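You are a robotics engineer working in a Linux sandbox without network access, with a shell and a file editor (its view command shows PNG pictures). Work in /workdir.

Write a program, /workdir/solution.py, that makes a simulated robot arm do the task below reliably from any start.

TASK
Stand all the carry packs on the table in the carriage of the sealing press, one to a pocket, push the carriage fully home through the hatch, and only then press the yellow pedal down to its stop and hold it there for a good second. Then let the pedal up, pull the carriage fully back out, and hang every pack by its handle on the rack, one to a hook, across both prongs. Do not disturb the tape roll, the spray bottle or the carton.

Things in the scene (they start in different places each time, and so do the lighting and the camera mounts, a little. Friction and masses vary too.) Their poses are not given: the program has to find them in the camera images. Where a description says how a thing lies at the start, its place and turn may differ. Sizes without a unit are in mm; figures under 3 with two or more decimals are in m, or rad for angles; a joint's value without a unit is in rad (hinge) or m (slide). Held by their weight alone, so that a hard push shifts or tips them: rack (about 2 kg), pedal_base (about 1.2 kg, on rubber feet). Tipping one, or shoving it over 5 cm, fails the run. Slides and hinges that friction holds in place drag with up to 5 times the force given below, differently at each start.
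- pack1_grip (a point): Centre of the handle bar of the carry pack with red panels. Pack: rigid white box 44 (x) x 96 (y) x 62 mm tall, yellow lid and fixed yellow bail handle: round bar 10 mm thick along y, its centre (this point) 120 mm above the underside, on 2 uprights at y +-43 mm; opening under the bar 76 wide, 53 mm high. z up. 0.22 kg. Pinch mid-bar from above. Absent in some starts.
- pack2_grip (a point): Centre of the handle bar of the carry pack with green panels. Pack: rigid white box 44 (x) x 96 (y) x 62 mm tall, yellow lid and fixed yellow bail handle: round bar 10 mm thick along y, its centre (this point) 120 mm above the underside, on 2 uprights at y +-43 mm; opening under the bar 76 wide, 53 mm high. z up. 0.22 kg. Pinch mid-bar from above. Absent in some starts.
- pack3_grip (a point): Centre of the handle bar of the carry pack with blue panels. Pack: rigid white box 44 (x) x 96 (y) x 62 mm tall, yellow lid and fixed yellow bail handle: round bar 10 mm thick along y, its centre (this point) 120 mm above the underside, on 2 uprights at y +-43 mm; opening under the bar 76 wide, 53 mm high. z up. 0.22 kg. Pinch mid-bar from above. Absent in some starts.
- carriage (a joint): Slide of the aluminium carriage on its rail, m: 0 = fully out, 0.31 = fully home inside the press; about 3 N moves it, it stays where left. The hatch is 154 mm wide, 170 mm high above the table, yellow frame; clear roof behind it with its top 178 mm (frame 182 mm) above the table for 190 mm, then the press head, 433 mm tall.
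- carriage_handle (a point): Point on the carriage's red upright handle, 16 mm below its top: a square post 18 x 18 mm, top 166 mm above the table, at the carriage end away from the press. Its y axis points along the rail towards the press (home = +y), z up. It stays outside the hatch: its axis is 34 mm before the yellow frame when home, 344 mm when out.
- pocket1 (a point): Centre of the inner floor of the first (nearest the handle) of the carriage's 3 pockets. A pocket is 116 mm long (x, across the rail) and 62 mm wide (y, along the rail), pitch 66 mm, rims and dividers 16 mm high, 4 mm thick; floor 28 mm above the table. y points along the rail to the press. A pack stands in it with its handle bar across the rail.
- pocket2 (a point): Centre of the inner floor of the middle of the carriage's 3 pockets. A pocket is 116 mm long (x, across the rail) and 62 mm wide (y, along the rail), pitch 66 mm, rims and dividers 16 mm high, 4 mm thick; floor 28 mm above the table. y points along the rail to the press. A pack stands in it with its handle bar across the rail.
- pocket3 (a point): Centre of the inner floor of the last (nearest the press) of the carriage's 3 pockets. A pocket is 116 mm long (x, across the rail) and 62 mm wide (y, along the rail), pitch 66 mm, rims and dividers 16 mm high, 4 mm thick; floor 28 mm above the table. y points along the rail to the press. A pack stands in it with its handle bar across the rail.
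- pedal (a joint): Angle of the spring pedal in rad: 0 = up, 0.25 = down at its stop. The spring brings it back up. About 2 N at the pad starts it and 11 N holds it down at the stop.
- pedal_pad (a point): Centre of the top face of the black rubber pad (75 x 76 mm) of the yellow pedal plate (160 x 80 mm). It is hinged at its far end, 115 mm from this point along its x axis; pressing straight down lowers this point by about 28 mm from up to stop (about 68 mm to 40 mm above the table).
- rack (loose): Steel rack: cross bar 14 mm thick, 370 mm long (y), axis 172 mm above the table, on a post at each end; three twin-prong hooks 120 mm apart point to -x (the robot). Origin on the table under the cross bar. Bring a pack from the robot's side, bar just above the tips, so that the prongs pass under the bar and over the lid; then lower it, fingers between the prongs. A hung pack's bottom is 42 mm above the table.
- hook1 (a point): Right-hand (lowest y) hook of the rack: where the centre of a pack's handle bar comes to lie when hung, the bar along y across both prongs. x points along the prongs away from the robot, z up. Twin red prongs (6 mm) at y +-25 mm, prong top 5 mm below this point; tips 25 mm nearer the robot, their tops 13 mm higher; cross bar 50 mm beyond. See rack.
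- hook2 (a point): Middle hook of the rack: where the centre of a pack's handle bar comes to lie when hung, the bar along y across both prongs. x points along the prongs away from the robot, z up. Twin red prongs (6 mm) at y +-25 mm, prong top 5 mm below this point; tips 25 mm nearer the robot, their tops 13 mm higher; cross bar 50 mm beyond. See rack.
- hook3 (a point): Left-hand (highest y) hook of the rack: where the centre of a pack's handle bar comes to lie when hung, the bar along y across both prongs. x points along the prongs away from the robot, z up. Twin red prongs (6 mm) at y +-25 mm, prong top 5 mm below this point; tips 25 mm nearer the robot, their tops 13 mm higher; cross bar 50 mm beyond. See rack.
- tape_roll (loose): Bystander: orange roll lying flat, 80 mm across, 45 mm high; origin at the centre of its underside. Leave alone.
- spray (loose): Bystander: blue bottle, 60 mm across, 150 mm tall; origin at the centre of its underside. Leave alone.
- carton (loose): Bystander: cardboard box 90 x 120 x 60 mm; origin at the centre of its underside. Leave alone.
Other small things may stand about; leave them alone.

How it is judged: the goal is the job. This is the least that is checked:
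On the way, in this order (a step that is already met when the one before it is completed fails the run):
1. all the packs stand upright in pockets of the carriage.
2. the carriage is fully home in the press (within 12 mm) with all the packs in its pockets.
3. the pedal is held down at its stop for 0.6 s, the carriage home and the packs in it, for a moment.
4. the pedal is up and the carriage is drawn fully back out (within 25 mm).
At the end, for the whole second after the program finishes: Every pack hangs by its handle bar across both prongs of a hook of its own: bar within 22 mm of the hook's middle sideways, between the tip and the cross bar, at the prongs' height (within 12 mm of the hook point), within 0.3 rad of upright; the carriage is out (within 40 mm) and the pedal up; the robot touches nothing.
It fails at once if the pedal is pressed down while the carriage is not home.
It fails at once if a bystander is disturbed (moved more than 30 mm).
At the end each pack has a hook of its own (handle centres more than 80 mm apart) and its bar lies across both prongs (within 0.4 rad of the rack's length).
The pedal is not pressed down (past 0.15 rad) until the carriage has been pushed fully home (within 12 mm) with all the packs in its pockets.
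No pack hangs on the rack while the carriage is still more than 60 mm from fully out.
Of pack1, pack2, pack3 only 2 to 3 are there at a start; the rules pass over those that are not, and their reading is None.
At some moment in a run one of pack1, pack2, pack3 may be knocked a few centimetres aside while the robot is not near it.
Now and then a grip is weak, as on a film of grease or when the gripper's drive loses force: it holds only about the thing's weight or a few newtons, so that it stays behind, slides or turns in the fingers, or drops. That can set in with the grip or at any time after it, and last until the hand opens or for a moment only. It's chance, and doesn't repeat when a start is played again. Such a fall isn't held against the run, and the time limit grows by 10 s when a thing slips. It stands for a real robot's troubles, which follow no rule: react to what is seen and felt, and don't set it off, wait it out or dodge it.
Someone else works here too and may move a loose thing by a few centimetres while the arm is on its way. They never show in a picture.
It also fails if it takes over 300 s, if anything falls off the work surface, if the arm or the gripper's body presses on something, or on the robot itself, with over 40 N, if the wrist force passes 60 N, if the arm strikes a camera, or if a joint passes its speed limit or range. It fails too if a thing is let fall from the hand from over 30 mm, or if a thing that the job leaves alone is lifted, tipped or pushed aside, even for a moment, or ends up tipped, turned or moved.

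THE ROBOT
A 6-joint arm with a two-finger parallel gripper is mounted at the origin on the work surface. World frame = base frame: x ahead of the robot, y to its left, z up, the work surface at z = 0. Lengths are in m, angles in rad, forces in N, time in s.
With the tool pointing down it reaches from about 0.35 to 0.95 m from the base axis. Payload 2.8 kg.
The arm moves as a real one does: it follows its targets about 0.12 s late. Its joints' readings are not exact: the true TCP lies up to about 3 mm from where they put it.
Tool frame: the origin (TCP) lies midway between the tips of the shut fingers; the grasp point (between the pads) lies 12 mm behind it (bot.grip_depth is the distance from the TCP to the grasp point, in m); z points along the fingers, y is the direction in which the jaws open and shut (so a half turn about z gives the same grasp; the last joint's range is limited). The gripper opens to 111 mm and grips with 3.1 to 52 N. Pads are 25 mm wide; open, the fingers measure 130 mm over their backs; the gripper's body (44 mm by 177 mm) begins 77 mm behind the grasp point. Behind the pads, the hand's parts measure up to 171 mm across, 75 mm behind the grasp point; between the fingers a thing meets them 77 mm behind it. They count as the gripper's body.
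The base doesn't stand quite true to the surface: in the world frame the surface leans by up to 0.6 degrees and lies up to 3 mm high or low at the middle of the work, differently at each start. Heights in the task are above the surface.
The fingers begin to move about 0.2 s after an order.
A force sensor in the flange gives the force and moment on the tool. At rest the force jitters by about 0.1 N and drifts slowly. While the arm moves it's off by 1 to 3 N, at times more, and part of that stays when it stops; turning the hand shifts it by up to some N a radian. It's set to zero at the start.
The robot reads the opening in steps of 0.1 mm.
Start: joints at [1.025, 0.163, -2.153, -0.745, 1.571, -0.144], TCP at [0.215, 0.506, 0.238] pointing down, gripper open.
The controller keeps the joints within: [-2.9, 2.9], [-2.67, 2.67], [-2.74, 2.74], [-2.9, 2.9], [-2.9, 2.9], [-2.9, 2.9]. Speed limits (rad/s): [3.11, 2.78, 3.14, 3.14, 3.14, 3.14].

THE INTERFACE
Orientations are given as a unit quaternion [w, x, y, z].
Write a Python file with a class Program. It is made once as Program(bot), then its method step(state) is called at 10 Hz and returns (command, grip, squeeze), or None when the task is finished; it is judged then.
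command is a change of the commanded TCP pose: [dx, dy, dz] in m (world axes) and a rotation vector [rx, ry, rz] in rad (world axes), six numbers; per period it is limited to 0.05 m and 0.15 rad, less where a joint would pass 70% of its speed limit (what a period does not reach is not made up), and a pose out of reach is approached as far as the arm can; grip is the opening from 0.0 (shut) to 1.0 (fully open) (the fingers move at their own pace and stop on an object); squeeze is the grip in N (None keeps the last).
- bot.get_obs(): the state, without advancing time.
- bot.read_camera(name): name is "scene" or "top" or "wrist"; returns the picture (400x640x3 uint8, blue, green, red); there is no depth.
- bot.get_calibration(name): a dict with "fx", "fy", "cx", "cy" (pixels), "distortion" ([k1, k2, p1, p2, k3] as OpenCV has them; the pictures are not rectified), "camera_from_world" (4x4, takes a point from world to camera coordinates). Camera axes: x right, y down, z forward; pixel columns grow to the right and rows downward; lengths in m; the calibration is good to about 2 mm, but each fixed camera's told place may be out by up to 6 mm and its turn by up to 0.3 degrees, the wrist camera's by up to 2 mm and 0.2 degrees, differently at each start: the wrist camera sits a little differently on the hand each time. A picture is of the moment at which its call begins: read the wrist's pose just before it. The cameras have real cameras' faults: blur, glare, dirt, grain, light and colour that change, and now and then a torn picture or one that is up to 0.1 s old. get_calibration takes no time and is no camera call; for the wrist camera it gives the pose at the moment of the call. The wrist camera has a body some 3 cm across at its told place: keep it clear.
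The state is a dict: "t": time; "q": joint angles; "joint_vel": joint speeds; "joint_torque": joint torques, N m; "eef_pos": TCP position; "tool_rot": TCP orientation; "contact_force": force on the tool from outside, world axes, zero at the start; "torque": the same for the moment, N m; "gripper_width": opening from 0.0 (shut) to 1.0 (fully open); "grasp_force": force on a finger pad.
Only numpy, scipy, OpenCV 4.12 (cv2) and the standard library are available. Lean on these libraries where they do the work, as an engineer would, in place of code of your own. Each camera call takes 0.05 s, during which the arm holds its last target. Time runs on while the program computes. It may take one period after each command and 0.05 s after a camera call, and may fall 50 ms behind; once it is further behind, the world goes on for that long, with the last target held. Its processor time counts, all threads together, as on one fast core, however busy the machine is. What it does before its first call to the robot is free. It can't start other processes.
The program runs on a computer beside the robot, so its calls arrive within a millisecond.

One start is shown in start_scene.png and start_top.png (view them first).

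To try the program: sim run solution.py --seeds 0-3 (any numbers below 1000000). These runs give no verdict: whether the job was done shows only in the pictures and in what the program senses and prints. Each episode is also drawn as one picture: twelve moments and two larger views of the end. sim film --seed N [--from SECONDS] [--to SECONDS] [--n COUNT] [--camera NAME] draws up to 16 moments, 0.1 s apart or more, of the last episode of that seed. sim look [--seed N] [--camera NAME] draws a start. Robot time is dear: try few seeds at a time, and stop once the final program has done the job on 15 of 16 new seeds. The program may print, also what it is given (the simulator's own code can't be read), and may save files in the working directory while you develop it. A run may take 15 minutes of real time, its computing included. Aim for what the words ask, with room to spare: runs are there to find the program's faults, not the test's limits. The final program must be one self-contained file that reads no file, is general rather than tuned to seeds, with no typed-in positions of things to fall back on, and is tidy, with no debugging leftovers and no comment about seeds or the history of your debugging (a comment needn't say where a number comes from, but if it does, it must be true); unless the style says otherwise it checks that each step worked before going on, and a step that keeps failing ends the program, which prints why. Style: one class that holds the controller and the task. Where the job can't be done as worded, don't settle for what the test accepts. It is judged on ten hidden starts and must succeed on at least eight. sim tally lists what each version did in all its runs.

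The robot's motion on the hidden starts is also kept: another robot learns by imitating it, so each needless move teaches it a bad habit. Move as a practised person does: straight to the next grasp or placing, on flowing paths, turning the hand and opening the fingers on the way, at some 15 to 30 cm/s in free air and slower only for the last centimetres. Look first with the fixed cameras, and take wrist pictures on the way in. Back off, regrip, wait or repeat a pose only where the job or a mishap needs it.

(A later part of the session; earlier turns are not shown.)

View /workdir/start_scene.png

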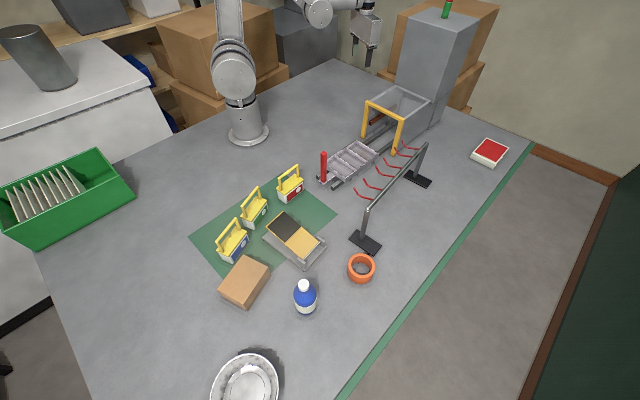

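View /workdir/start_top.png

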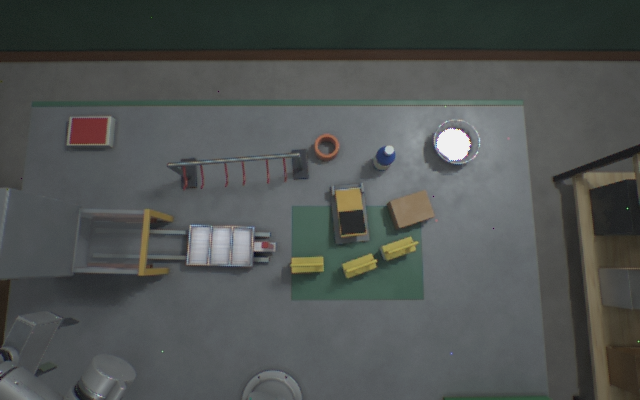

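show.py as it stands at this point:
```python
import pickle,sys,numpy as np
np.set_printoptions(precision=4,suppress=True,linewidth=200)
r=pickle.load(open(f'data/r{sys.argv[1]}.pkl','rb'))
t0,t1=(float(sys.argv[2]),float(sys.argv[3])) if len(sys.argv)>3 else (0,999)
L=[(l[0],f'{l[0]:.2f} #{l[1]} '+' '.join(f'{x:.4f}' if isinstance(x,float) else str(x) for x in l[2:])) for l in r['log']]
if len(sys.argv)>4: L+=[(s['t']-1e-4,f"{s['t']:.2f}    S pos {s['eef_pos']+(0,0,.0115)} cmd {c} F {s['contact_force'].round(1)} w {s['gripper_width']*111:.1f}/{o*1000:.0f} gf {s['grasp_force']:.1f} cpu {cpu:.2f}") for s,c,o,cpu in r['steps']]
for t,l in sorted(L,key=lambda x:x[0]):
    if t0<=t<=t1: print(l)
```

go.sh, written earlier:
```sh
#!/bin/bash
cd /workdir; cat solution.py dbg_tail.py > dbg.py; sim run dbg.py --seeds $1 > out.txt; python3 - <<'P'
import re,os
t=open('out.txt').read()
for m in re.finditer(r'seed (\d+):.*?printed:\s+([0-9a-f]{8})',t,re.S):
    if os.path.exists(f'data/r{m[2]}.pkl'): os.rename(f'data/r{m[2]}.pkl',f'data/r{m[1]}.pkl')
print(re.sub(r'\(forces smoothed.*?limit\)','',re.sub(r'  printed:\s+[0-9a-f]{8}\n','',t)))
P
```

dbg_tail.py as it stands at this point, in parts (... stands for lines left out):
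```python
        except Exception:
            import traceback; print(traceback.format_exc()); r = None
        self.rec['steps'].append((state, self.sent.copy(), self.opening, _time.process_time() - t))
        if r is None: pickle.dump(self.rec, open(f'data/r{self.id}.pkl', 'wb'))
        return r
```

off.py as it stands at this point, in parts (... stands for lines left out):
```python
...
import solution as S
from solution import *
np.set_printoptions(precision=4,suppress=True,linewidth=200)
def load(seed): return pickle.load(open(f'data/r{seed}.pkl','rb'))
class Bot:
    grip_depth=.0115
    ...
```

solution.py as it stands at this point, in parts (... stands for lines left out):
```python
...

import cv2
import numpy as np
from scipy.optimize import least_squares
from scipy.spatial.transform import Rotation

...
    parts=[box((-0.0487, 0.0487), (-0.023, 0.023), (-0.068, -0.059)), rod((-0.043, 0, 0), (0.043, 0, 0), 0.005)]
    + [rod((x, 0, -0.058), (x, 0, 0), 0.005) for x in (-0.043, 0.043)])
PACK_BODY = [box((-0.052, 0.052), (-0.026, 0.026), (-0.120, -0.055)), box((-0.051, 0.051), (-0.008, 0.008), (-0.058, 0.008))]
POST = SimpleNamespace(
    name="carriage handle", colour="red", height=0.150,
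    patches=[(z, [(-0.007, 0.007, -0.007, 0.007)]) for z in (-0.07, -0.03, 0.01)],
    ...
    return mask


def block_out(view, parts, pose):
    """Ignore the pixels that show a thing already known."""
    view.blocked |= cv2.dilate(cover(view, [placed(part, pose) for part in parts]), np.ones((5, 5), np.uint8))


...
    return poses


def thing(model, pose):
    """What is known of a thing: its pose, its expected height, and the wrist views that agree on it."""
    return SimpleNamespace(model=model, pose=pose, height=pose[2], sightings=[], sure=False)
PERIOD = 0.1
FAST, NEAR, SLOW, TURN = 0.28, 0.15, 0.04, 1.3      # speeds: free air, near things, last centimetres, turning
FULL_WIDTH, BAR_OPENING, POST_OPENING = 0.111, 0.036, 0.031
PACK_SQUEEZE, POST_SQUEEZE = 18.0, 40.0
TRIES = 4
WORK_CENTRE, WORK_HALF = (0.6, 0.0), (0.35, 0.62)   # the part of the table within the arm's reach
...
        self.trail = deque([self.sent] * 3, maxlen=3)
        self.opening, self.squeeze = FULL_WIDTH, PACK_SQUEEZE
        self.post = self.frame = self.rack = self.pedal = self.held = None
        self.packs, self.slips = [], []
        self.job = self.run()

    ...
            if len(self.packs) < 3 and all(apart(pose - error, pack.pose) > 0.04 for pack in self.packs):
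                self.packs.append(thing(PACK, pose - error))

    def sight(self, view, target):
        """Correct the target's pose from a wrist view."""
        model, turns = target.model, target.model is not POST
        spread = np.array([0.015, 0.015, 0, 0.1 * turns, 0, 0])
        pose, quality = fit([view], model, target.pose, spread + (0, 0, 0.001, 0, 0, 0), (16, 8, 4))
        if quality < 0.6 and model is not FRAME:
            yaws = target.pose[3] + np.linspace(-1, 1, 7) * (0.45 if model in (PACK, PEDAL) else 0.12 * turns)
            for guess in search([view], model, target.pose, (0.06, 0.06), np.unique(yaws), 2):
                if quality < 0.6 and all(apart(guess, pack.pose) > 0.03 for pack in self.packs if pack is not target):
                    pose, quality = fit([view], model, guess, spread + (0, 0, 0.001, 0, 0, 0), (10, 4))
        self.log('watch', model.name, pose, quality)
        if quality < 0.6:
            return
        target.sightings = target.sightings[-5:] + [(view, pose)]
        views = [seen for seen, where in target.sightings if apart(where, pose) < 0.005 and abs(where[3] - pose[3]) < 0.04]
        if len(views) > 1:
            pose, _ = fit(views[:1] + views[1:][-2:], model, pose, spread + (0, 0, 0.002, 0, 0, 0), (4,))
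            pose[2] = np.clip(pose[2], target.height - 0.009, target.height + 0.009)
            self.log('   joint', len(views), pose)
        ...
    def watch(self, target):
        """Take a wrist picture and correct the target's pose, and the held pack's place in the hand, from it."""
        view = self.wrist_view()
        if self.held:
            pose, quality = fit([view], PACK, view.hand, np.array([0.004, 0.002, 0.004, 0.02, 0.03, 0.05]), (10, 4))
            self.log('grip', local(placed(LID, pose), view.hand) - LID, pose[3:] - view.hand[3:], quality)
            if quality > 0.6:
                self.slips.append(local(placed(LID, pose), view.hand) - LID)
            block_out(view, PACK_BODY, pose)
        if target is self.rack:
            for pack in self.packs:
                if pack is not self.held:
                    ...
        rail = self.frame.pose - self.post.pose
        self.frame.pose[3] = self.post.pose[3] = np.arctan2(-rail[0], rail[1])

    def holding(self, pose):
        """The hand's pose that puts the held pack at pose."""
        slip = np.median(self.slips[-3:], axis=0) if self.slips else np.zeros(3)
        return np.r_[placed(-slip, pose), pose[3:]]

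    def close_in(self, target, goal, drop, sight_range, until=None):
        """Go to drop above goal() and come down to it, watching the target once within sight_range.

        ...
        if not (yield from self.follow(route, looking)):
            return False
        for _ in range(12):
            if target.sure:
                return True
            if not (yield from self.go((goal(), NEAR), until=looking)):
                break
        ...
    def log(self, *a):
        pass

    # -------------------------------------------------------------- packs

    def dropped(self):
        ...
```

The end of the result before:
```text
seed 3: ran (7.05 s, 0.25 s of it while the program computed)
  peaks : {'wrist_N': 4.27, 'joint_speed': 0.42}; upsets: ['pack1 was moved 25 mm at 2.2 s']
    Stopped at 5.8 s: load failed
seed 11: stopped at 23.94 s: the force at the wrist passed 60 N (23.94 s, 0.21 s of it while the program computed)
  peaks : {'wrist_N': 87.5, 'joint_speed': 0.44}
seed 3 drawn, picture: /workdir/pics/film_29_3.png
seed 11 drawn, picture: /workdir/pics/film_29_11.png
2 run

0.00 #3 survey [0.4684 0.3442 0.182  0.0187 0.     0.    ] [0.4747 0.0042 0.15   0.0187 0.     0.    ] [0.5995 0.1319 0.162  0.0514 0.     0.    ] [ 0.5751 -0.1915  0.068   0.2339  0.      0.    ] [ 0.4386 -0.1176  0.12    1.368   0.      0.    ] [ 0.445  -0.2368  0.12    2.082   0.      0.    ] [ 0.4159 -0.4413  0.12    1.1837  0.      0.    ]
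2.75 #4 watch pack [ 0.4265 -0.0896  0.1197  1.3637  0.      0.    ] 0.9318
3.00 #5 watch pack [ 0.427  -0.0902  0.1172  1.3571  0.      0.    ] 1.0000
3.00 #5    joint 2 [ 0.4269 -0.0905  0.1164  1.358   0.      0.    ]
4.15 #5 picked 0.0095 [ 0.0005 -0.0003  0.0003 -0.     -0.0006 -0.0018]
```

```bash
cd /workdir; python3 show.py 3 3 6 s; sim film --seed 11 --from 12 --to 24 --n 12
```

View /workdir/pics/film_29_11.png

```text
3.00 #5 watch pack [ 0.427  -0.0902  0.1172  1.3571  0.      0.    ] 1.0000
3.00 #5    joint 2 [ 0.4269 -0.0905  0.1164  1.358   0.      0.    ]
3.15    S pos [ 0.4269 -0.0908  0.1818] cmd [ 0.4267 -0.0902  0.1573  1.3599  0.      0.    ] F [-0.9 -0.4 -0.7] w 36.0/36 gf 0.0 cpu 0.00
3.25    S pos [ 0.4294 -0.0918  0.1746] cmd [ 0.4269 -0.0905  0.1488  1.358   0.      0.    ] F [-0.3 -1.1 -0.7] w 36.0/36 gf 0.0 cpu 0.00
3.35    S pos [ 0.4283 -0.0914  0.1627] cmd [ 0.4269 -0.0905  0.142   1.358   0.      0.    ] F [-0.5 -0.2 -1.5] w 36.0/36 gf 0.0 cpu 0.00
3.45    S pos [ 0.428  -0.0913  0.1529] cmd [ 0.4269 -0.0905  0.132   1.358   0.      0.    ] F [-0.6 -0.3 -0.7] w 36.0/36 gf 0.0 cpu 0.00
3.55    S pos [ 0.4284 -0.0914  0.1457] cmd [ 0.4269 -0.0905  0.1231  1.358   0.      0.    ] F [-1.3  0.7 -0. ] w 36.0/36 gf 0.0 cpu 0.00
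3.65    S pos [ 0.4291 -0.0917  0.1378] cmd [ 0.4269 -0.0905  0.1175  1.358   0.      0.    ] F [-0.6 -0.9  0.3] w 36.0/0 gf 0.0 cpu 0.00
3.75    S pos [ 0.4285 -0.0915  0.128 ] cmd [ 0.4269 -0.0905  0.1152  1.358   0.      0.    ] F [-0.3  0.8 -0.5] w 36.0/0 gf 0.0 cpu 0.00
3.85    S pos [ 0.4278 -0.0912  0.1204] cmd [ 0.4269 -0.0905  0.1152  1.358   0.      0.    ] F [-1.2 -0.2 -1.2] w 36.0/0 gf 0.0 cpu 0.00
3.95    S pos [ 0.4273 -0.091   0.1169] cmd [ 0.4269 -0.0905  0.1152  1.358   0.      0.    ] F [ 0.   0.3 -0.9] w 28.4/0 gf 0.0 cpu 0.00
4.05    S pos [ 0.4275 -0.0908  0.1166] cmd [ 0.4269 -0.0905  0.1152  1.358   0.      0.    ] F [-0.6  0.2 -0.5] w 16.7/0 gf 0.0 cpu 0.00
4.15    S pos [ 0.4274 -0.0908  0.1167] cmd [ 0.4269 -0.0905  0.1202  1.358   0.      0.    ] F [-0.7 -0.2 -1.4] w 9.5/0 gf 18.0 cpu 0.00
4.15 #5 picked 0.0095 [ 0.0005 -0.0003  0.0003 -0.     -0.0006 -0.0018]
4.25    S pos [ 0.4274 -0.0908  0.1167] cmd [ 0.4269 -0.0905  0.1269  1.358   0.      0.    ] F [-0.6  0.1 -2.6] w 9.5/0 gf 18.0 cpu 0.00
4.35    S pos [ 0.4255 -0.0899  0.1174] cmd [ 0.4271 -0.0887  0.1427  1.3501  0.      0.    ] F [-0.9 -0.9 -4. ] w 9.5/0 gf 18.0 cpu 0.00
4.45    S pos [ 0.4225 -0.0885  0.1226] cmd [ 0.4276 -0.085   0.1626  1.3344  0.      0.    ] F [-1.1 -0.  -3.9] w 9.5/0 gf 18.0 cpu 0.00
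4.55    S pos [ 0.4212 -0.0878  0.1352] cmd [ 0.4284 -0.0794  0.1901  1.3107  0.      0.    ] F [-0.3  0.3 -4.4] w 9.5/0 gf 18.0 cpu 0.00
4.65    S pos [ 0.4224 -0.0855  0.1553] cmd [ 0.4292 -0.0739  0.2175  1.2871  0.      0.    ] F [-0.8 -0.1 -4.5] w 9.5/0 gf 18.0 cpu 0.00
4.75    S pos [ 0.4244 -0.081   0.1818] cmd [ 0.4245 -0.0811  0.1818  1.2871  0.      0.    ] F [ 0.5 -0.6 -1.8] w 3.3/0 gf 0.0 cpu 0.00
4.85    S pos [ 0.429  -0.0784  0.2104] cmd [ 0.4245 -0.0811  0.1818  1.2871  0.      0.    ] F [-0.   1.   3.2] w 0.4/0 gf 0.0 cpu 0.00
4.95    S pos [ 0.4316 -0.0803  0.2049] cmd [ 0.4245 -0.0811  0.1818  1.2871  0.      0.    ] F [-1.1 -0.1  0.9] w 0.4/0 gf 0.0 cpu 0.00
5.05    S pos [ 0.4241 -0.0787  0.1829] cmd [ 0.4245 -0.0811  0.1818  1.2871  0.      0.    ] F [ 0.2 -0.5 -3. ] w 0.4/0 gf 0.0 cpu 0.00
5.15    S pos [ 0.4241 -0.0792  0.1802] cmd [ 0.4245 -0.0811  0.1818  1.2871  0.      0.    ] F [ 0.2 -0.3 -0.4] w 0.4/0 gf 0.0 cpu 0.00
5.25    S pos [ 0.4246 -0.0797  0.1809] cmd [ 0.4245 -0.0811  0.1818  1.2871  0.      0.    ] F [-0.3  0.3 -1.4] w 0.4/0 gf 0.0 cpu 0.00
5.35    S pos [ 0.4249 -0.0802  0.1818] cmd [ 0.4245 -0.0811  0.1818  1.2871  0.      0.    ] F [ 0.1  0.1 -1.2] w 0.4/0 gf 0.0 cpu 0.00
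5.45    S pos [ 0.4251 -0.0805  0.1825] cmd [ 0.4245 -0.0811  0.1818  1.2871  0.      0.    ] F [ 0.2 -0.2 -0.8] w 0.4/0 gf 0.0 cpu 0.00
5.55    S pos [ 0.4252 -0.0807  0.1827] cmd [ 0.4245 -0.0811  0.1818  1.2871  0.      0.    ] F [ 0.2 -0.3 -1.2] w 0.4/0 gf 0.0 cpu 0.00
5.65    S pos [ 0.4248 -0.0806  0.1825] cmd [ 0.4245 -0.0811  0.1818  1.2871  0.      0.    ] F [ 0.5 -0.  -1.1] w 0.4/0 gf 0.0 cpu 0.00
5.75    S pos [ 0.4245 -0.0805  0.1822] cmd [ 0.4245 -0.0811  0.1818  1.2871  0.      0.    ] F [ 0.5 -0.1 -0.6] w 0.4/0 gf 0.0 cpu 0.00
picture: /workdir/pics/part_0_11.png
```

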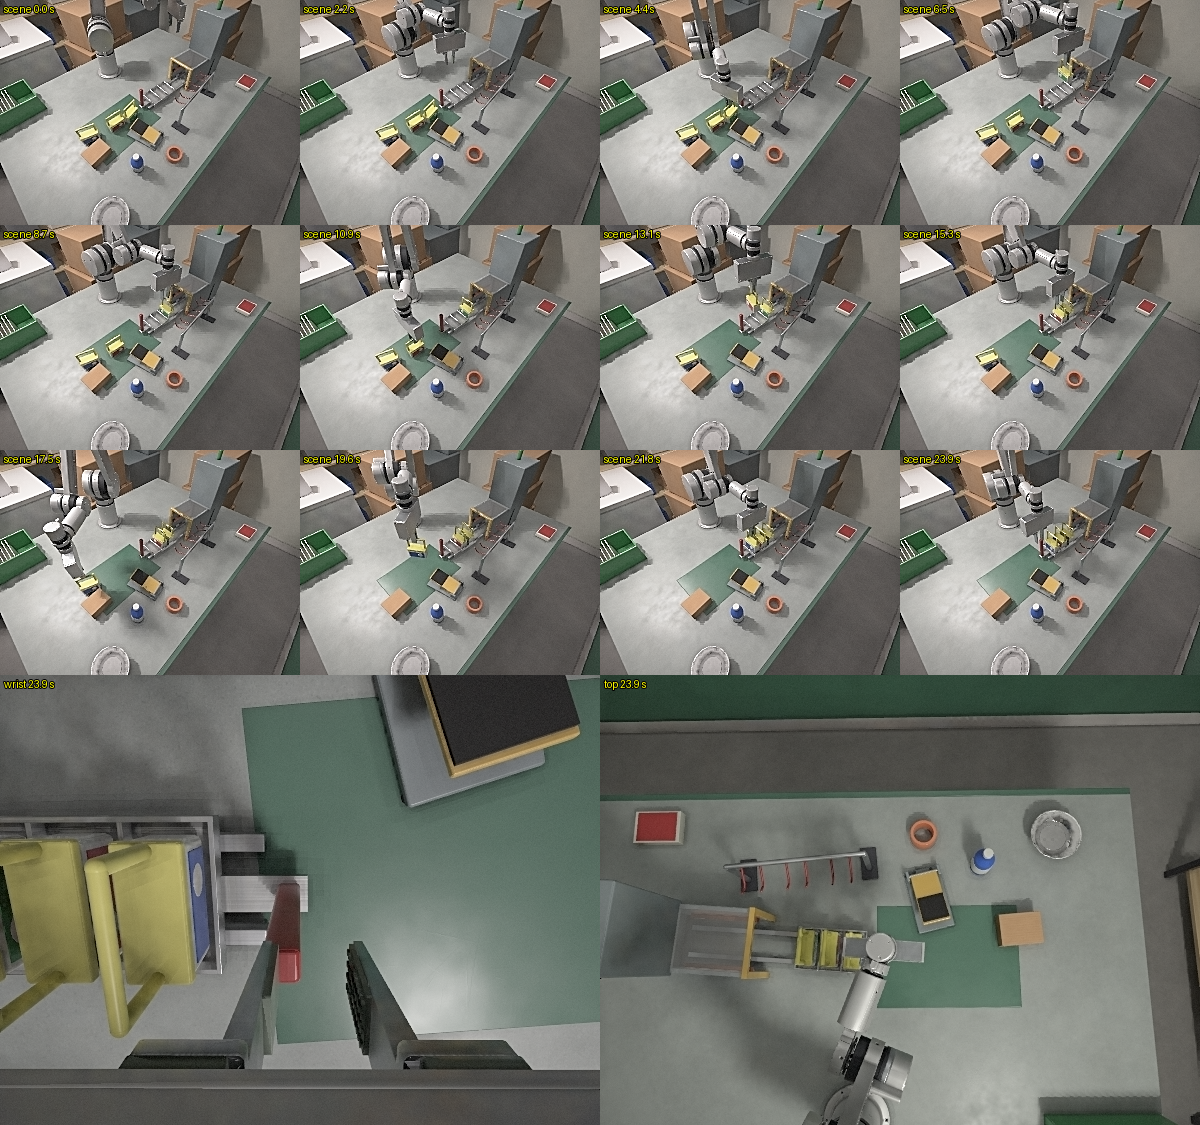

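```bash
cd /workdir; python3 - <<'E'
s=open('solution.py').read()
def rep(a,b):
    global s
    assert s.count(a)==1,(s.count(a),a)
    s=s.replace(a,b)
def between(a,b,new):
    global s
    i=s.index(a);j=s.index(b,i) if b else len(s);s=s[:i]+new+s[j:]
rep("import least_squares","import differential_evolution, least_squares")
rep("def thing(",'''def search_fallen(views, near, reach=0.2):
    """The pose, at any tilt, that best explains the unexplained yellow around near; None if there is none."""
    masks = [cv2.morphologyEx(np.uint8(view.maps["yellow"] > 0.3) * (1 - view.blocked), cv2.MORPH_OPEN, np.ones((2, 2)))
             for view in views]
    side = np.arange(-reach, reach, 0.01)
    grid = np.stack(np.meshgrid(near[0] + side, near[1] + side, np.arange(0.02, 0.18, 0.01)), axis=-1).reshape(len(side), -1, 3)
    votes = np.prod([0.05 + sample(cv2.blur(np.float32(mask), (11, 11)), project(view, grid))
                     for view, mask in zip(views, masks)], axis=0)
    centre = grid.reshape(-1, 3)[np.argmax(votes)]
    evidence = []
    for view, mask in zip(views, masks):
        scale = np.linalg.norm(view.matrix[0, :3] - view.matrix[2, :3] * 320) / (view.matrix[2] @ np.append(centre, 1))
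        pixels = np.argwhere(mask)[:, ::-1]
        pixels = pixels[np.linalg.norm(pixels - project(view, centre), axis=1) < 0.1 * scale]
        if len(pixels) > 20:
            distance = cv2.distanceTransform(1 - (mask | view.blocked), cv2.DIST_L2, 3) / scale
            evidence.append((view, scale, np.float32(pixels[::max(1, len(pixels) // 40)]), distance))
    if not evidence:
        return None

    def cost(trials):
        turns = Rotation.from_euler("ZYX", trials[3:].T).as_matrix().transpose(0, 2, 1)
        points = (PACK_POINTS - MIDDLE) @ turns + trials[:3].T[:, None]
        lowest = ((PACK_BODY[0] - MIDDLE) @ turns)[..., 2].min(axis=1) + trials[2]
        total = np.maximum(-0.012 - lowest, 0)
        for view, scale, yellow, distance in evidence:
            pixels = np.float32(project(view, points))
            dx, dy = (pixels[:, :, None, axis] - yellow[:, axis] for axis in (0, 1))
            total += np.clip(np.sqrt((dx * dx + dy * dy).min(axis=1)) / scale, 0.004, 0.02).mean(axis=1)
            total += np.minimum(sample(distance, pixels), 0.012).mean(axis=1)
        return total

    bounds = [(c - 0.06, c + 0.06) for c in centre] + [(-np.pi / 2, np.pi / 2), (-1.6, 1.6), (-1.9, 1.9)]
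    best = differential_evolution(cost, bounds, strategy="randtobest1bin", popsize=30, maxiter=70, tol=0.02, polish=False,
                                  vectorized=True, updating="deferred", rng=0).x
    return np.r_[placed(-MIDDLE, best), best[3:]]


def thing(''')
rep("POST = SimpleNamespace(",'''PACK_POINTS = np.array([(x, y, -0.063) for x in np.linspace(-0.046, 0.046, 7) for y in np.linspace(-0.021, 0.021, 4)]
                       + [(x, 0, 0) for x in np.linspace(-0.043, 0.043, 9)]
                       + [(x, 0, z) for x in (-0.043, 0.043) for z in np.linspace(-0.05, -0.01, 5)])
MIDDLE = PACK_POINTS.mean(axis=0)
POST = SimpleNamespace(''')
between("    def sight(","        self.log('watch'",'''    def sight(self, view, target):
        """Correct the target's pose from a wrist view."""
        model, turns, tilts = target.model, target.model is not POST, np.any(target.pose[4:])
        spread = np.array([0.015, 0.015, 0.001 + 0.004 * tilts, 0.1 * turns, 0.05 * tilts, 0.05 * tilts])
        pose, quality = fit([view], model, target.pose, spread, (16, 8, 4))
        if quality < 0.6 and model is not FRAME and not tilts:
            yaws = target.pose[3] + np.linspace(-1, 1, 7) * (0.45 if model in (PACK, PEDAL) else 0.12 * turns)
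            for guess in search([view], model, target.pose, (0.06, 0.06), np.unique(yaws), 2):
                if quality < 0.6 and all(apart(guess, pack.pose) > 0.03 for pack in self.packs if pack is not target):
                    pose, quality = fit([view], model, guess, spread, (10, 4))
''')
rep("spread + (0, 0, 0.002, 0, 0, 0), (4,))","spread + (0, 0, 0.001, 0, 0, 0), (4,))")
between("        if self.held:\n            pose, quality","        if target is self.rack",'''        if self.held:
            block_out(view, PACK_BODY, self.check_grip(view))
''')
between("    def holding(","    def close_in(",'''    def check_grip(self, view):
        """Measure how the held pack sits in the hand, and return its pose."""
        tilt = np.median(self.grips[-3:], axis=0)[3:]
        guess = np.r_[view.hand[:3], (rotation(view.hand) * rotation(np.r_[0, 0, 0, tilt])).as_euler("ZYX")]
        spread = np.array([0.004, 0.004, 0.004, 0.02, 0.03, 0.05])
        pose, quality = fit([view], PACK, guess, spread, (10, 4))
        if quality < 0.6:
            fits = [fit([view], PACK, view.hand + (0, 0, 0, 0, pitch, roll), spread * (1, 1, 1, 1, 4, 4), (16, 8, 4))
                    for pitch, roll in ((0, -0.4), (0, 0), (0, 0.4))]
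            pose, quality = max(fits, key=lambda result: result[1])
        tilt = (rotation(view.hand).inv() * rotation(pose)).as_euler("ZYX")
        self.log('grip', local(placed(LID, pose), view.hand) - LID, tilt, quality)
        if quality < 0.6:
            return guess
        self.grips.append(np.r_[local(placed(LID, pose), view.hand), tilt * (np.abs(tilt) > 0.08)])
        return pose

    def holding(self, pose):
        """The hand's pose that puts the held pack at pose."""
        grip = np.median(self.grips[-3:], axis=0)
        turn = rotation(pose) * rotation(grip).inv()
        return np.r_[placed(LID, pose) - turn.apply(grip[:3]), turn.as_euler("ZYX")]

    def relocate(self, pack):
        """Find a pack that is not where it should be, however it lies."""
        self.held, self.opening = None, BAR_OPENING
        near = pack.pose
        for height in (0.24, 0.30, 0.34):
            yield from self.go((at_height(shifted(self.lead), max(self.lead[2], height)), FAST), settle=0.4)
            views = [self.wrist_view(), self.fixed_view("scene")]
            for view in views:
                for known in [self.frame, self.pedal] + [other for other in self.packs if other is not pack]:
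                    block_out(view, known.model.parts, known.pose, 7)
            guess = search_fallen(views, near)
            if guess is not None:
                pose, quality = fit(views, PACK, guess, np.array([0.01, 0.01, 0.01, 0.1, 0.1, 0.1]), (10, 6, 4))
                self.log('fallen', guess, pose, quality)
                if quality > 0.5:
                    pose[4:] *= np.abs(pose[4:]).max() > 0.12
                    pack.pose, pack.height = pose, pose[2]
                    return
                self.lead = np.r_[(self.lead[:2] + guess[:2]) / 2, self.lead[2:]] if False else self.lead
        raise RuntimeError("a pack is lost and the cameras do not show where it lies")

''')
rep("                self.lead = np.r_[(self.lead[:2] + guess[:2]) / 2, self.lead[2:]] if False else self.lead\n","")
rep("def block_out(view, parts, pose):","def block_out(view, parts, pose, margin=5):")
rep("np.ones((5, 5), np.uint8))","np.ones((margin, margin), np.uint8))")
rep('''            if target.sure:
                return True''','''            if target.sure and apart(self.hand(), goal()) < 0.006:
                return True''')
rep("self.packs, self.slips = [], []","self.packs, self.grips = [], []")
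between("    # -------------------------------------------------------------- packs",None,'''    # -------------------------------------------------------------- gripping

    def grasp(self):
        self.opening = 0
        for _ in range(12):
            yield from self.tick()
            if self.state["grasp_force"] > 0.5 * self.squeeze or self.width() < 0.003:
                break

    def release(self, opening):
        width, self.opening, self.held = self.width(), opening, None
        for _ in range(8):
            yield from self.tick()
            if self.width() > min(width + 0.003, opening - 0.003):
                break

    def dropped(self):
        return self.width() < 0.005

    # -------------------------------------------------------------- packs

    def pocket_of(self, pack):
        x, y, z = local(pack.pose[:3], self.post.pose)
        upright = np.abs(facing(pack.pose, self.post.pose[3])[3:] - self.post.pose[3:]).max() < 0.2
        return next((i for i, along in enumerate(POCKETS) if upright and max(abs(x), abs(y - along)) < 0.015 and abs(z) < 0.012), None)

    def hook_of(self, pack):
        x, y, z = local(pack.pose[:3], self.rack.pose)
        turn = facing(pack.pose, self.rack.pose[3] + np.pi / 2)[3:] - (self.rack.pose[3] + np.pi / 2, 0, 0)
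        return next((i for i, along in enumerate(HOOKS)
                     if np.abs(turn).max() < 0.25 and max(abs(x), abs(y - along)) < 0.018 and abs(z) < 0.014), None)

    def pick(self, pack):
        """Pinch the pack's bar and lift it a little. True if it is between the fingers."""
        pack.pose = facing(pack.pose, self.post.pose[3])
        leaning = abs(pack.pose[5]) > 0.2
        self.opening, self.squeeze = BAR_OPENING, SWING_SQUEEZE if leaning else PACK_SQUEEZE
        bar = lambda z: np.r_[pack.pose[:2], z, pack.pose[3], np.clip(pack.pose[4], -0.5, 0.5), 0]
        if not (yield from self.close_in(pack, lambda: bar(pack.height + 0.032), 0.04, 0.1)):
            return False
        grip = bar(max((pack.pose[2] + pack.height) / 2 - 0.003, 0.024))
        if not (yield from self.go((grip, SLOW if leaning else 0.1), until=self.bump(10))):
            return False
        yield from self.grasp()
        self.log('picked', self.width(), self.hand() - pack.pose)
        if not 0.007 < self.width() < 0.014:
            return False
        self.held, self.grips = pack, [np.r_[LID, 0, 0, 0]]
        if leaning:
            # In a light pinch the pack turns about its round bar: raise the bar over the box's bottom edge.
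            foot = placed((0, 0, -PACK.height), pack.pose)
            half_way = np.r_[0.7 * grip[:2] + 0.3 * foot[:2], 0.3 * grip[2] + 0.7 * (foot[2] + 0.11), grip[3], 0, 0]
            yield from self.go((half_way, 0.1), (np.r_[foot[:2], foot[2] + 0.135, half_way[3:]], 0.1), until=self.dropped, settle=0.5)
            self.squeeze, self.grips = PACK_SQUEEZE, self.grips[:1]
            for _ in range(2):
                self.check_grip(self.wrist_view())
        else:
            yield from self.go((shifted(self.lead, z=0.02), NEAR))
        yield from self.leave_rack()
        return not self.dropped()

    def leave_rack(self):
        """If the held pack is among the prongs, draw it out towards the robot."""
        x, y, _ = local(self.lead[:3], self.rack.pose)
        if x > -0.055 and abs(y) < 0.2:
            up = at_height(self.lead, self.rack.pose[2] + OVER_TIPS) if self.lead[2] > 0.15 else self.lead
            out = np.r_[shifted(self.rack.pose, ENTRY, y)[:2], up[2], up[3], 0, 0]
            yield from self.go((up, 0.07), (out, 0.07), until=self.bump(12))

    def let_go(self, pack, pose, opening):
        """Release the pack, which should now be at pose, and see where it is while the hand rises."""
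        yield from self.release(opening)
        yield from self.go((at_height(self.lead, self.lead[2] + 0.04), FAST))
        pack.pose, pack.height = pose, pose[2]
        for _ in range(2):
            seen, quality = fit([self.wrist_view()], PACK, pose, np.array([0.004, 0.004, 0.003, 0.03, 0.02, 0.02]), (12, 6, 4))
            self.log('left', local(seen[:3], pose), seen[3:] - pose[3:], quality)
            if quality > 0.6 and np.abs(seen[4:]).max() < 0.15 and abs(seen[2] - pose[2]) < 0.01:
                pack.pose = np.r_[seen[:2], pose[2], seen[3], 0, 0]
                return True
        return False

    def load(self, pack, along):
        """Stand the pack in the pocket that lies along from the post. True if that worked."""
        if not (yield from self.pick(pack)):
            return False
        pocket = lambda z: shifted(self.post.pose, y=along, z=PACK.height + POCKET_FLOOR - POST.height + z)
        hand = lambda z: self.holding(pocket(z))
        for _ in range(2):
            if not (yield from self.close_in(self.post, lambda: hand(0.04), 0.06, along - 0.04, self.dropped)):
                return False
            bump = self.bump(6)
            yield from self.go((hand(0.022), 0.12), (hand(-0.002), SLOW), until=lambda: bump() or self.dropped(), settle=0.2)
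            self.log('seated', self.hand() - hand(0), self.force())
            if self.dropped() or self.hand()[2] < hand(0.011)[2]:
                break
            yield from self.go((hand(0.06), NEAR))
        return (yield from self.let_go(pack, pocket(0), BAR_OPENING))

    def hang(self, pack, along):
        """Hang the pack on the hook that lies along from the rack's middle. True if that worked."""
        if not (yield from self.pick(pack)):
            return False
        side = -1 if along > 0 else 1
        hook = lambda x, y, z, roll=0.0: shifted(self.rack.pose, x, along + y, z, side * np.pi / 2, side * roll)
        hand = lambda *offset: self.holding(hook(*offset))
        blocks = [block for block, top in self.blocks(without=pack) if top > 0.06]
        room = lambda x, y: min(gap(hook(x, y, 0), PACK_HALF, block) for block in blocks)
        for _ in range(2):
            aside = max(np.arange(-13, 14) / 100, key=lambda y: min(room(ENTRY, y), 0.011) - 0.01 * abs(y))
            self.log('aside', aside, room(ENTRY, aside), room(ENTRY, 0))
            if not (yield from self.close_in(self.rack, lambda: hand(ENTRY, aside, OVER_TIPS), 0.05, 0.06, self.dropped)):
                return False
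            # With no room in front of the hook, the pack slides along before the tips, its box tilted under them.
            legs = [(hand(-0.041, y, OVER_TIPS, 0.25), 0.1) for y in (aside, 0) if aside]
            legs += [(hand(-0.002, 0, OVER_TIPS), 0.1), (hand(-0.002, 0, 0.012), 0.1), (hand(-0.002, 0, 0), SLOW)]
            bump = self.bump(6)
            yield from self.go(*legs, until=lambda: bump() or self.dropped(), settle=0.2)
            self.log('hung', self.hand() - hand(0, 0, 0), self.force())
            if self.dropped() or np.linalg.norm((self.hand() - hand(0, 0, 0))[:3]) < 0.012:
                break
            yield from self.leave_rack()
        return (yield from self.let_go(pack, hook(-0.002, 0, 0), BAR_OPENING - 0.006))

    def shift_packs(self, done, choose, carry):
        """Carry packs until done(pack) names a place for each. choose() gives the next pack and its place."""
        mishaps = 0
        while any(done(pack) is None for pack in self.packs):
            pack, along = choose()
            if not (yield from carry(pack, along)):
                self.log('mishap', self.hand(), self.width())
                if self.held:
                    pack.pose = self.hand()
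                yield from self.relocate(pack)
            mishaps += done(pack) is None
            if mishaps > 2 * TRIES:
                raise RuntimeError(f"trying to {carry.__name__} a pack keeps failing")

    def next_to_load(self):
        """The loose pack nearest the carriage, and the free pocket nearest the press."""
        taken = [self.pocket_of(pack) for pack in self.packs]
        pack = min((pack for pack, pocket in zip(self.packs, taken) if pocket is None), key=lambda pack: apart(pack.pose, self.post.pose))
        return pack, POCKETS[max(set(range(len(self.packs))) - set(taken))]

    def next_to_hang(self):
        """The outer hooks come first, each with the pack at its end of the carriage: that leaves most room."""
        taken = [self.hook_of(pack) for pack in self.packs]
        hook = next(i for i in (2, 0, 1) if i < len(self.packs) and i not in taken)
        waiting = [pack for pack, place in zip(self.packs, taken) if place is None]
        return min(waiting, key=lambda pack: (self.pocket_of(pack) is not None, -HOOKS[hook] * pack.pose[1])), HOOKS[hook]

    # -------------------------------------------------------------- press

    def slide(self, end):
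        """Take the carriage by its post and move it to the stop at which the post is end before the hatch."""
        for _ in range(TRIES):
            left = apart(self.frame.pose, self.post.pose)
            self.opening, self.squeeze = np.clip(2 * left - 0.036, POST_OPENING, 0.05), POST_SQUEEZE
            post = lambda z: shifted(self.post.pose, z=z)
            if (yield from self.close_in(self.post, lambda: post(0.045), 0.02, 0.08)) and \\
                    (yield from self.go((post(0.033), 0.1), (post(0.022), SLOW), (post(0), 0.1), until=self.bump(8))):
                yield from self.grasp()
                arrived = 0.014 < self.width() < 0.022 and (yield from self.drag(apart(self.frame.pose, self.post.pose) - end))
                yield from self.release(max(POST_OPENING, self.width() + 0.002))
            else:
                arrived = False
            yield from self.go((at_height(self.lead, 0.2), NEAR))
            if arrived:
                return
        raise RuntimeError("the carriage does not go " + ("home" if end == HOME_GAP else "out"))

    def drag(self, distance):
        """Move the gripped post along the rail, giving way sideways. True if it meets a stop at about that distance."""
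        start, way, idle, width = self.lead.copy(), np.sign(distance), self.force(), self.width()
        drags = []
        slipping = lambda: abs(self.width() - width) > 0.004

        def blocked(limit):
            push = rotation(start).inv().apply(self.force() - idle)
            give = 0.0001 * (push - np.clip(push, -3, 3))
            start[:] = shifted(start, x=give[0], z=give[2])
            drags.append(-way * push[1])
            self.log('slide', local(self.hand()[:3], start), push, self.width(), self.state['grasp_force'])
            return drags[-1] > limit or slipping()

        free = yield from self.follow(lambda: [(shifted(start, y=way * max(abs(distance) - 0.014, 0)), 0.17)], lambda: blocked(32))
        if free:
            limit = np.median(drags) + 8 if len(drags) > 4 else 23
            free = yield from self.follow(lambda: [(shifted(start, y=distance + way * 0.012), 0.022)], lambda: blocked(limit), 0.2)
        moved = local(self.hand()[:3], start)[1] - way * (self.width() - width) / 2
        self.log('slid', moved, distance)
        for carried in [self.post] + self.packs:
            carried.pose = carried.pose + np.r_[(shifted(start, y=moved) - start)[:2], 0, 0, 0, 0]
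        return not free and not slipping() and abs(moved - distance) < 0.01

    def tread(self):
        self.opening = 0
        pad = lambda x, z: np.r_[shifted(self.pedal.pose, x=x, z=z + self.bot.grip_depth)[:3], 0, 0, 0]
        if not (yield from self.close_in(self.pedal, lambda: pad(0, 0.03), 0.06, 0.08)):
            raise RuntimeError("no pedal")
        idle = self.force()[2]

        def down():
            self.log('pedal', self.hand() - pad(0, 0), self.force())
            return self.force()[2] - idle > 17

        yield from self.go((pad(0, 0.003), 0.1), (pad(-0.003, -0.02), SLOW), (pad(-0.004, -0.04), 0.015), until=down)
        self.lead[2] -= 0.002
        for _ in range(14):
            yield from self.tick()
            down()
        yield from self.go((pad(0, 0.01), 0.1))

    def run(self):
        yield from self.survey()
        self.log('survey', self.frame.pose, self.post.pose, self.rack.pose, self.pedal.pose, *[p.pose for p in self.packs])
        yield from self.shift_packs(self.pocket_of, self.next_to_load, self.load)
        yield from self.slide(HOME_GAP)
        yield from self.tread()
        yield from self.slide(HOME_GAP + STROKE)
        yield from self.shift_packs(self.hook_of, self.next_to_hang, self.hang)
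        yield from self.wait(0.4)
''')
rep("PACK_SQUEEZE, POST_SQUEEZE = 18.0, 40.0","PACK_SQUEEZE, SWING_SQUEEZE, POST_SQUEEZE = 22.0, 5.0, 40.0\nENTRY, OVER_TIPS = -0.064, 0.029                    # a pack's bar from the hook when it sets out over the tips")
open('solution.py','w').write(s)
E
cat > dbg_tail.py <<'E'


# ---- dev only
import os, pickle, time as _time
np.set_printoptions(precision=4, suppress=True, linewidth=200)
_Base = Program
class _Bot:
    def __init__(s, bot, put): s.b, s.put, s.grip_depth, s.n = bot, put, bot.grip_depth, 0
    def get_obs(s): return s.b.get_obs()
    def get_calibration(s, n): return s.b.get_calibration(n)
    def read_camera(s, n):
        st, c = s.b.get_obs(), s.b.get_calibration(n); im = s.b.read_camera(n)
        s.put('pics', (n, st, c, im)); s.n += 1; return im
class Program(_Base):
    def __init__(self, bot):
        self.id = os.urandom(4).hex(); print(self.id); self.f = open(f'data/r{self.id}.pkl', 'wb')
        super().__init__(_Bot(bot, self.put))
    def put(self, k, v): pickle.dump((k, v), self.f); self.f.flush()
    def log(self, *a):
        self.put('log', (self.state['t'], self.bot.n - 1) + a)
    def step(self, state):
        t = _time.process_time()
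        try: r = super().step(state)
        except Exception:
            import traceback; print(traceback.format_exc()); r = None
        self.put('steps', (state, self.sent.copy(), self.opening, _time.process_time() - t))
        return r
E
cat > rec.py <<'E'
import pickle
def load(seed):
    r={'pics':[],'log':[],'steps':[]}
    with open(f'data/r{seed}.pkl','rb') as f:
        try:
            while 1:
                k,v=pickle.load(f);r[k].append(v)
        except EOFError: pass
    return r
E
sed -i "s/^r=pickle.load.*/from rec import load; r=load(sys.argv[1])/" show.py pic.py; sed -i "s/^def load.*/from rec import load/" off.py
./go.sh 3,11; python3 show.py 11
```

```text
seed 3: stopped at 25.87 s: the force at the wrist passed 60 N (25.87 s, 0.2 s of it while the program computed)
  peaks : {'wrist_N': 64.39, 'joint_speed': 0.57}; upsets: ['pack1 was moved 25 mm at 2.2 s']
seed 11: stopped at 26.19 s: the force at the wrist passed 60 N (26.19 s, 0.28 s of it while the program computed)
  peaks : {'wrist_N': 60.14, 'joint_speed': 0.44}
seed 3 drawn, picture: /workdir/pics/film_31_3.png
seed 11 drawn, picture: /workdir/pics/film_31_11.png
2 run

0.00 #3 survey [ 0.4765  0.2514  0.182  -0.0705  0.      0.    ] [ 0.4529 -0.0826  0.15   -0.0705  0.      0.    ] [0.6426 0.1427 0.162  0.0925 0.     0.    ] [ 0.5821 -0.222   0.068   0.217   0.      0.    ] [ 0.4069 -0.4445  0.12    1.2358  0.      0.    ] [ 0.4449 -0.2939  0.12    1.5002  0.      0.    ] [ 0.4561 -0.1867  0.12    1.7467  0.      0.    ]
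2.98 #4 watch pack [ 0.4603 -0.18    0.1203 -1.3957  0.      0.    ] 0.9153
3.23 #5 watch pack [ 0.4612 -0.1811  0.1238 -1.3834  0.      0.    ] 0.9787
3.23 #5    joint 2 [ 0.4609 -0.1809  0.1241 -1.3888  0.      0.    ]
3.48 #6 watch pack [ 0.4615 -0.181   0.1215 -1.3787  0.      0.    ] 0.9570
3.48 #6    joint 3 [ 0.4612 -0.181   0.1219 -1.3833  0.      0.    ]
4.53 #6 picked 0.0094 [ 0.0006  0.0004 -0.0029 -0.0003 -0.0018  0.0008]
6.03 #7 grip [-0.0024 -0.001  -0.0071] [-0.0008  0.0093 -0.0199] 1.0000
6.03 #7 watch carriage handle [ 0.4544 -0.0774  0.15   -0.0705  0.      0.    ] 1.0000
6.03 #7 watch hatch [ 0.4785  0.2573  0.182  -0.0665  0.      0.    ] 1.0000
6.28 #8 grip [-0.0025 -0.0009 -0.007 ] [-0.0043  0.0117 -0.0165] 0.9667
6.28 #8 watch carriage handle [ 0.4547 -0.0765  0.1498 -0.072   0.      0.    ] 1.0000
6.28 #8    joint 2 [ 0.4537 -0.0774  0.1466 -0.072   0.      0.    ]
6.28 #8 watch hatch [ 0.4774  0.2592  0.1775 -0.0775  0.      0.    ] 0.8434
6.28 #8    joint 2 [ 0.4779  0.2596  0.177  -0.0775  0.      0.    ]
6.53 #9 grip [-0.0021 -0.0007 -0.0062] [-0.0039  0.0166 -0.007 ] 0.9333
6.53 #9 watch carriage handle [ 0.4541 -0.078   0.1463 -0.0717  0.      0.    ] 0.9600
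6.53 #9    joint 3 [ 0.4542 -0.0774  0.1473 -0.0717  0.      0.    ]
6.53 #9 watch hatch [ 0.4775  0.2614  0.1739 -0.0631  0.      0.    ] 0.9583
6.53 #9    joint 3 [ 0.4778  0.2612  0.1743 -0.0629  0.      0.    ]
6.78 #10 grip [-0.0019 -0.0002 -0.0048] [ 0.0005  0.0078 -0.0022] 0.9355
6.78 #10 watch carriage handle [ 0.4531 -0.0806  0.144  -0.0699  0.      0.    ] 0.9400
6.78 #10    joint 4 [ 0.4543 -0.0777  0.1473 -0.0699  0.      0.    ]
6.78 #10 watch hatch [ 0.4779  0.2606  0.1742 -0.0628  0.      0.    ] 0.9767
6.78 #10    joint 4 [ 0.4779  0.2605  0.1747 -0.0634  0.      0.    ]
7.03 #11 grip [-0.002  -0.0006 -0.0059] [ 0.0013  0.0064 -0.0138] 0.9355
7.03 #11 watch carriage handle [ 0.4536 -0.0803  0.1468 -0.0697  0.      0.    ] 0.9459
7.03 #11    joint 5 [ 0.4544 -0.0778  0.1478 -0.0697  0.      0.    ]
7.03 #11 watch hatch [ 0.4784  0.2595  0.176  -0.0725  0.      0.    ] 0.9621
7.03 #11    joint 5 [ 0.4783  0.26    0.1752 -0.0666  0.      0.    ]
8.18 #11 seated [ 0.      0.     -0.0008 -0.     -0.0004 -0.0016] [-0.699   1.087  -1.2049]
8.68 #12 left [-0.0026  0.001  -0.0034] [-0.0022 -0.044  -0.0045] 0.9333
10.22 #13 watch pack [ 0.4498 -0.2865  0.124  -1.6527  0.      0.    ] 0.9681
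10.47 #14 watch pack [ 0.4503 -0.2869  0.1224 -1.629   0.      0.    ] 0.9560
10.47 #14    joint 2 [ 0.4499 -0.2866  0.1223 -1.6453  0.      0.    ]
11.62 #14 picked 0.0094 [ 0.0006  0.0005 -0.0035  0.0004 -0.0012  0.0003]
13.32 #15 grip [-0.0031 -0.0006 -0.0129] [ 0.0031  0.0106 -0.0088] 1.0000
13.32 #15 watch carriage handle [ 0.4535 -0.0778  0.1475 -0.0706  0.      0.    ] 1.0000
13.32 #15 watch hatch [ 0.4777  0.261   0.1752 -0.054   0.      0.    ] 0.7794
13.32 #15    joint 6 [ 0.4783  0.2593  0.1765 -0.0726  0.      0.    ]
13.57 #16 grip [-0.0031 -0.0002 -0.0124] [0.0024 0.0138 0.0004] 0.9667
13.57 #16 watch carriage handle [ 0.4542 -0.078   0.1473 -0.0734  0.      0.    ] 0.9800
13.57 #16    joint 2 [ 0.454  -0.0779  0.1474 -0.0734  0.      0.    ]
13.57 #16 watch hatch [ 0.477   0.26    0.1761 -0.0599  0.      0.    ] 0.7255
13.57 #16    joint 6 [ 0.4774  0.2609  0.1752 -0.0619  0.      0.    ]
13.82 #17 grip [-0.0027  0.0002 -0.012 ] [-0.0016  0.0184  0.0016] 0.8710
13.82 #17 watch carriage handle [ 0.4541 -0.0788  0.1462 -0.0691  0.      0.    ] 0.9600
13.82 #17    joint 3 [ 0.4543 -0.0779  0.1477 -0.0691  0.      0.    ]
13.82 #17 watch hatch [ 0.4778  0.2607  0.1749 -0.067   0.      0.    ] 0.9580
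13.82 #17    joint 6 [ 0.4775  0.2613  0.1743 -0.065   0.      0.    ]
15.07 #17 seated [-0.      0.0002 -0.0008 -0.0003 -0.0001 -0.0009] [-1.9483  1.6923 -1.9666]
15.57 #18 left [-0.0003  0.0018 -0.007 ] [-0.0092  0.0083 -0.0027] 0.9710
17.43 #19 watch pack [ 0.4114 -0.4423  0.1199  1.2367  0.      0.    ] 1.0000
17.68 #20 watch pack [ 0.4134 -0.4595  0.1146  1.2746  0.      0.    ] 0.9298
17.93 #21 watch pack [ 0.4127 -0.4461  0.1135  1.2406  0.      0.    ] 1.0000
17.93 #21    joint 2 [ 0.4126 -0.4459  0.1135  1.2444  0.      0.    ]
19.07 #21 picked 0.0094 [-0.      0.0001  0.0003 -0.0004 -0.002   0.0003]
21.18 #22 grip [0.0026 0.0002 0.0011] [ 0.0019 -0.004  -0.002 ] 0.9706
21.18 #22 watch carriage handle [ 0.4539 -0.0789  0.1476 -0.0683  0.      0.    ] 1.0000
21.18 #22 watch hatch [ 0.4797  0.2584  0.1746 -0.0454  0.      0.    ] 0.7143
21.18 #22    joint 6 [ 0.478   0.2602  0.1752 -0.0646  0.      0.    ]
21.43 #23 grip [0.0024 0.0002 0.0007] [-0.0039 -0.0071 -0.0062] 0.9697
21.43 #23 watch carriage handle [ 0.4543 -0.0787  0.1471 -0.0709  0.      0.    ] 0.9800
21.43 #23    joint 2 [ 0.4535 -0.0794  0.1452 -0.0709  0.      0.    ]
21.43 #23 watch hatch [ 0.4784  0.2589  0.1756 -0.0683  0.      0.    ] 0.7714
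21.43 #23    joint 6 [ 0.4784  0.259   0.1767 -0.0727  0.      0.    ]
21.68 #24 grip [0.0024 0.     0.0001] [-0.0036 -0.0016  0.0062] 0.9697
21.68 #24 watch carriage handle [ 0.454  -0.0792  0.1451 -0.0734  0.      0.    ] 0.9600
21.68 #24    joint 3 [ 0.4534 -0.0797  0.1442 -0.0734  0.      0.    ]
21.68 #24 watch hatch [ 0.4784  0.2593  0.1765 -0.0726  0.      0.    ] 0.9118
21.68 #24    joint 6 [ 0.4782  0.2594  0.1769 -0.0706  0.      0.    ]
22.82 #24 seated [-0.0001  0.0018 -0.0009  0.0017 -0.      0.0009] [-1.1998  1.978  -1.3179]
23.32 #25 left [ 0.0005  0.0023 -0.0032] [-0.002   0.0134 -0.0024] 0.9492
23.68 #26 watch carriage handle [ 0.4535 -0.0876  0.1483 -0.0728  0.      0.    ] 0.8400
23.93 #27 watch carriage handle [ 0.455  -0.0786  0.148  -0.0728  0.      0.    ] 0.8000
24.07 #28 watch carriage handle [ 0.455  -0.079   0.1482 -0.0728  0.      0.    ] 0.8600
24.07 #28    joint 2 [ 0.4544 -0.0789  0.1467 -0.0728  0.      0.    ]
25.52 #28 slide [ 0.      0.0004 -0.0002] [0. 0. 0.] 0.0179 39.9871
25.62 #28 slide [ 0.      0.0007 -0.0002] [ 0.3908 -2.8112 -0.3791] 0.0179 39.9865
25.73 #28 slide [ 0.0005  0.0051 -0.0009] [-7.1419 -2.4193  9.5621] 0.0179 39.9956
25.82 #28 slide [ 0.0015  0.0153 -0.0024] [-13.1054  -3.2976  17.1274] 0.0179 40.0139
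25.93 #28 slide [ 0.0019  0.031  -0.003 ] [-7.5227 -2.2227  9.1962] 0.0179 40.0067
26.02 #28 slide [ 0.0021  0.0482 -0.0031] [-5.1078 -2.2417  3.6149] 0.0179 40.0039
26.12 #28 slide [-0.0006  0.0654 -0.0009] [ 28.3981  -2.3687 -24.5189] 0.0179 39.9945
```

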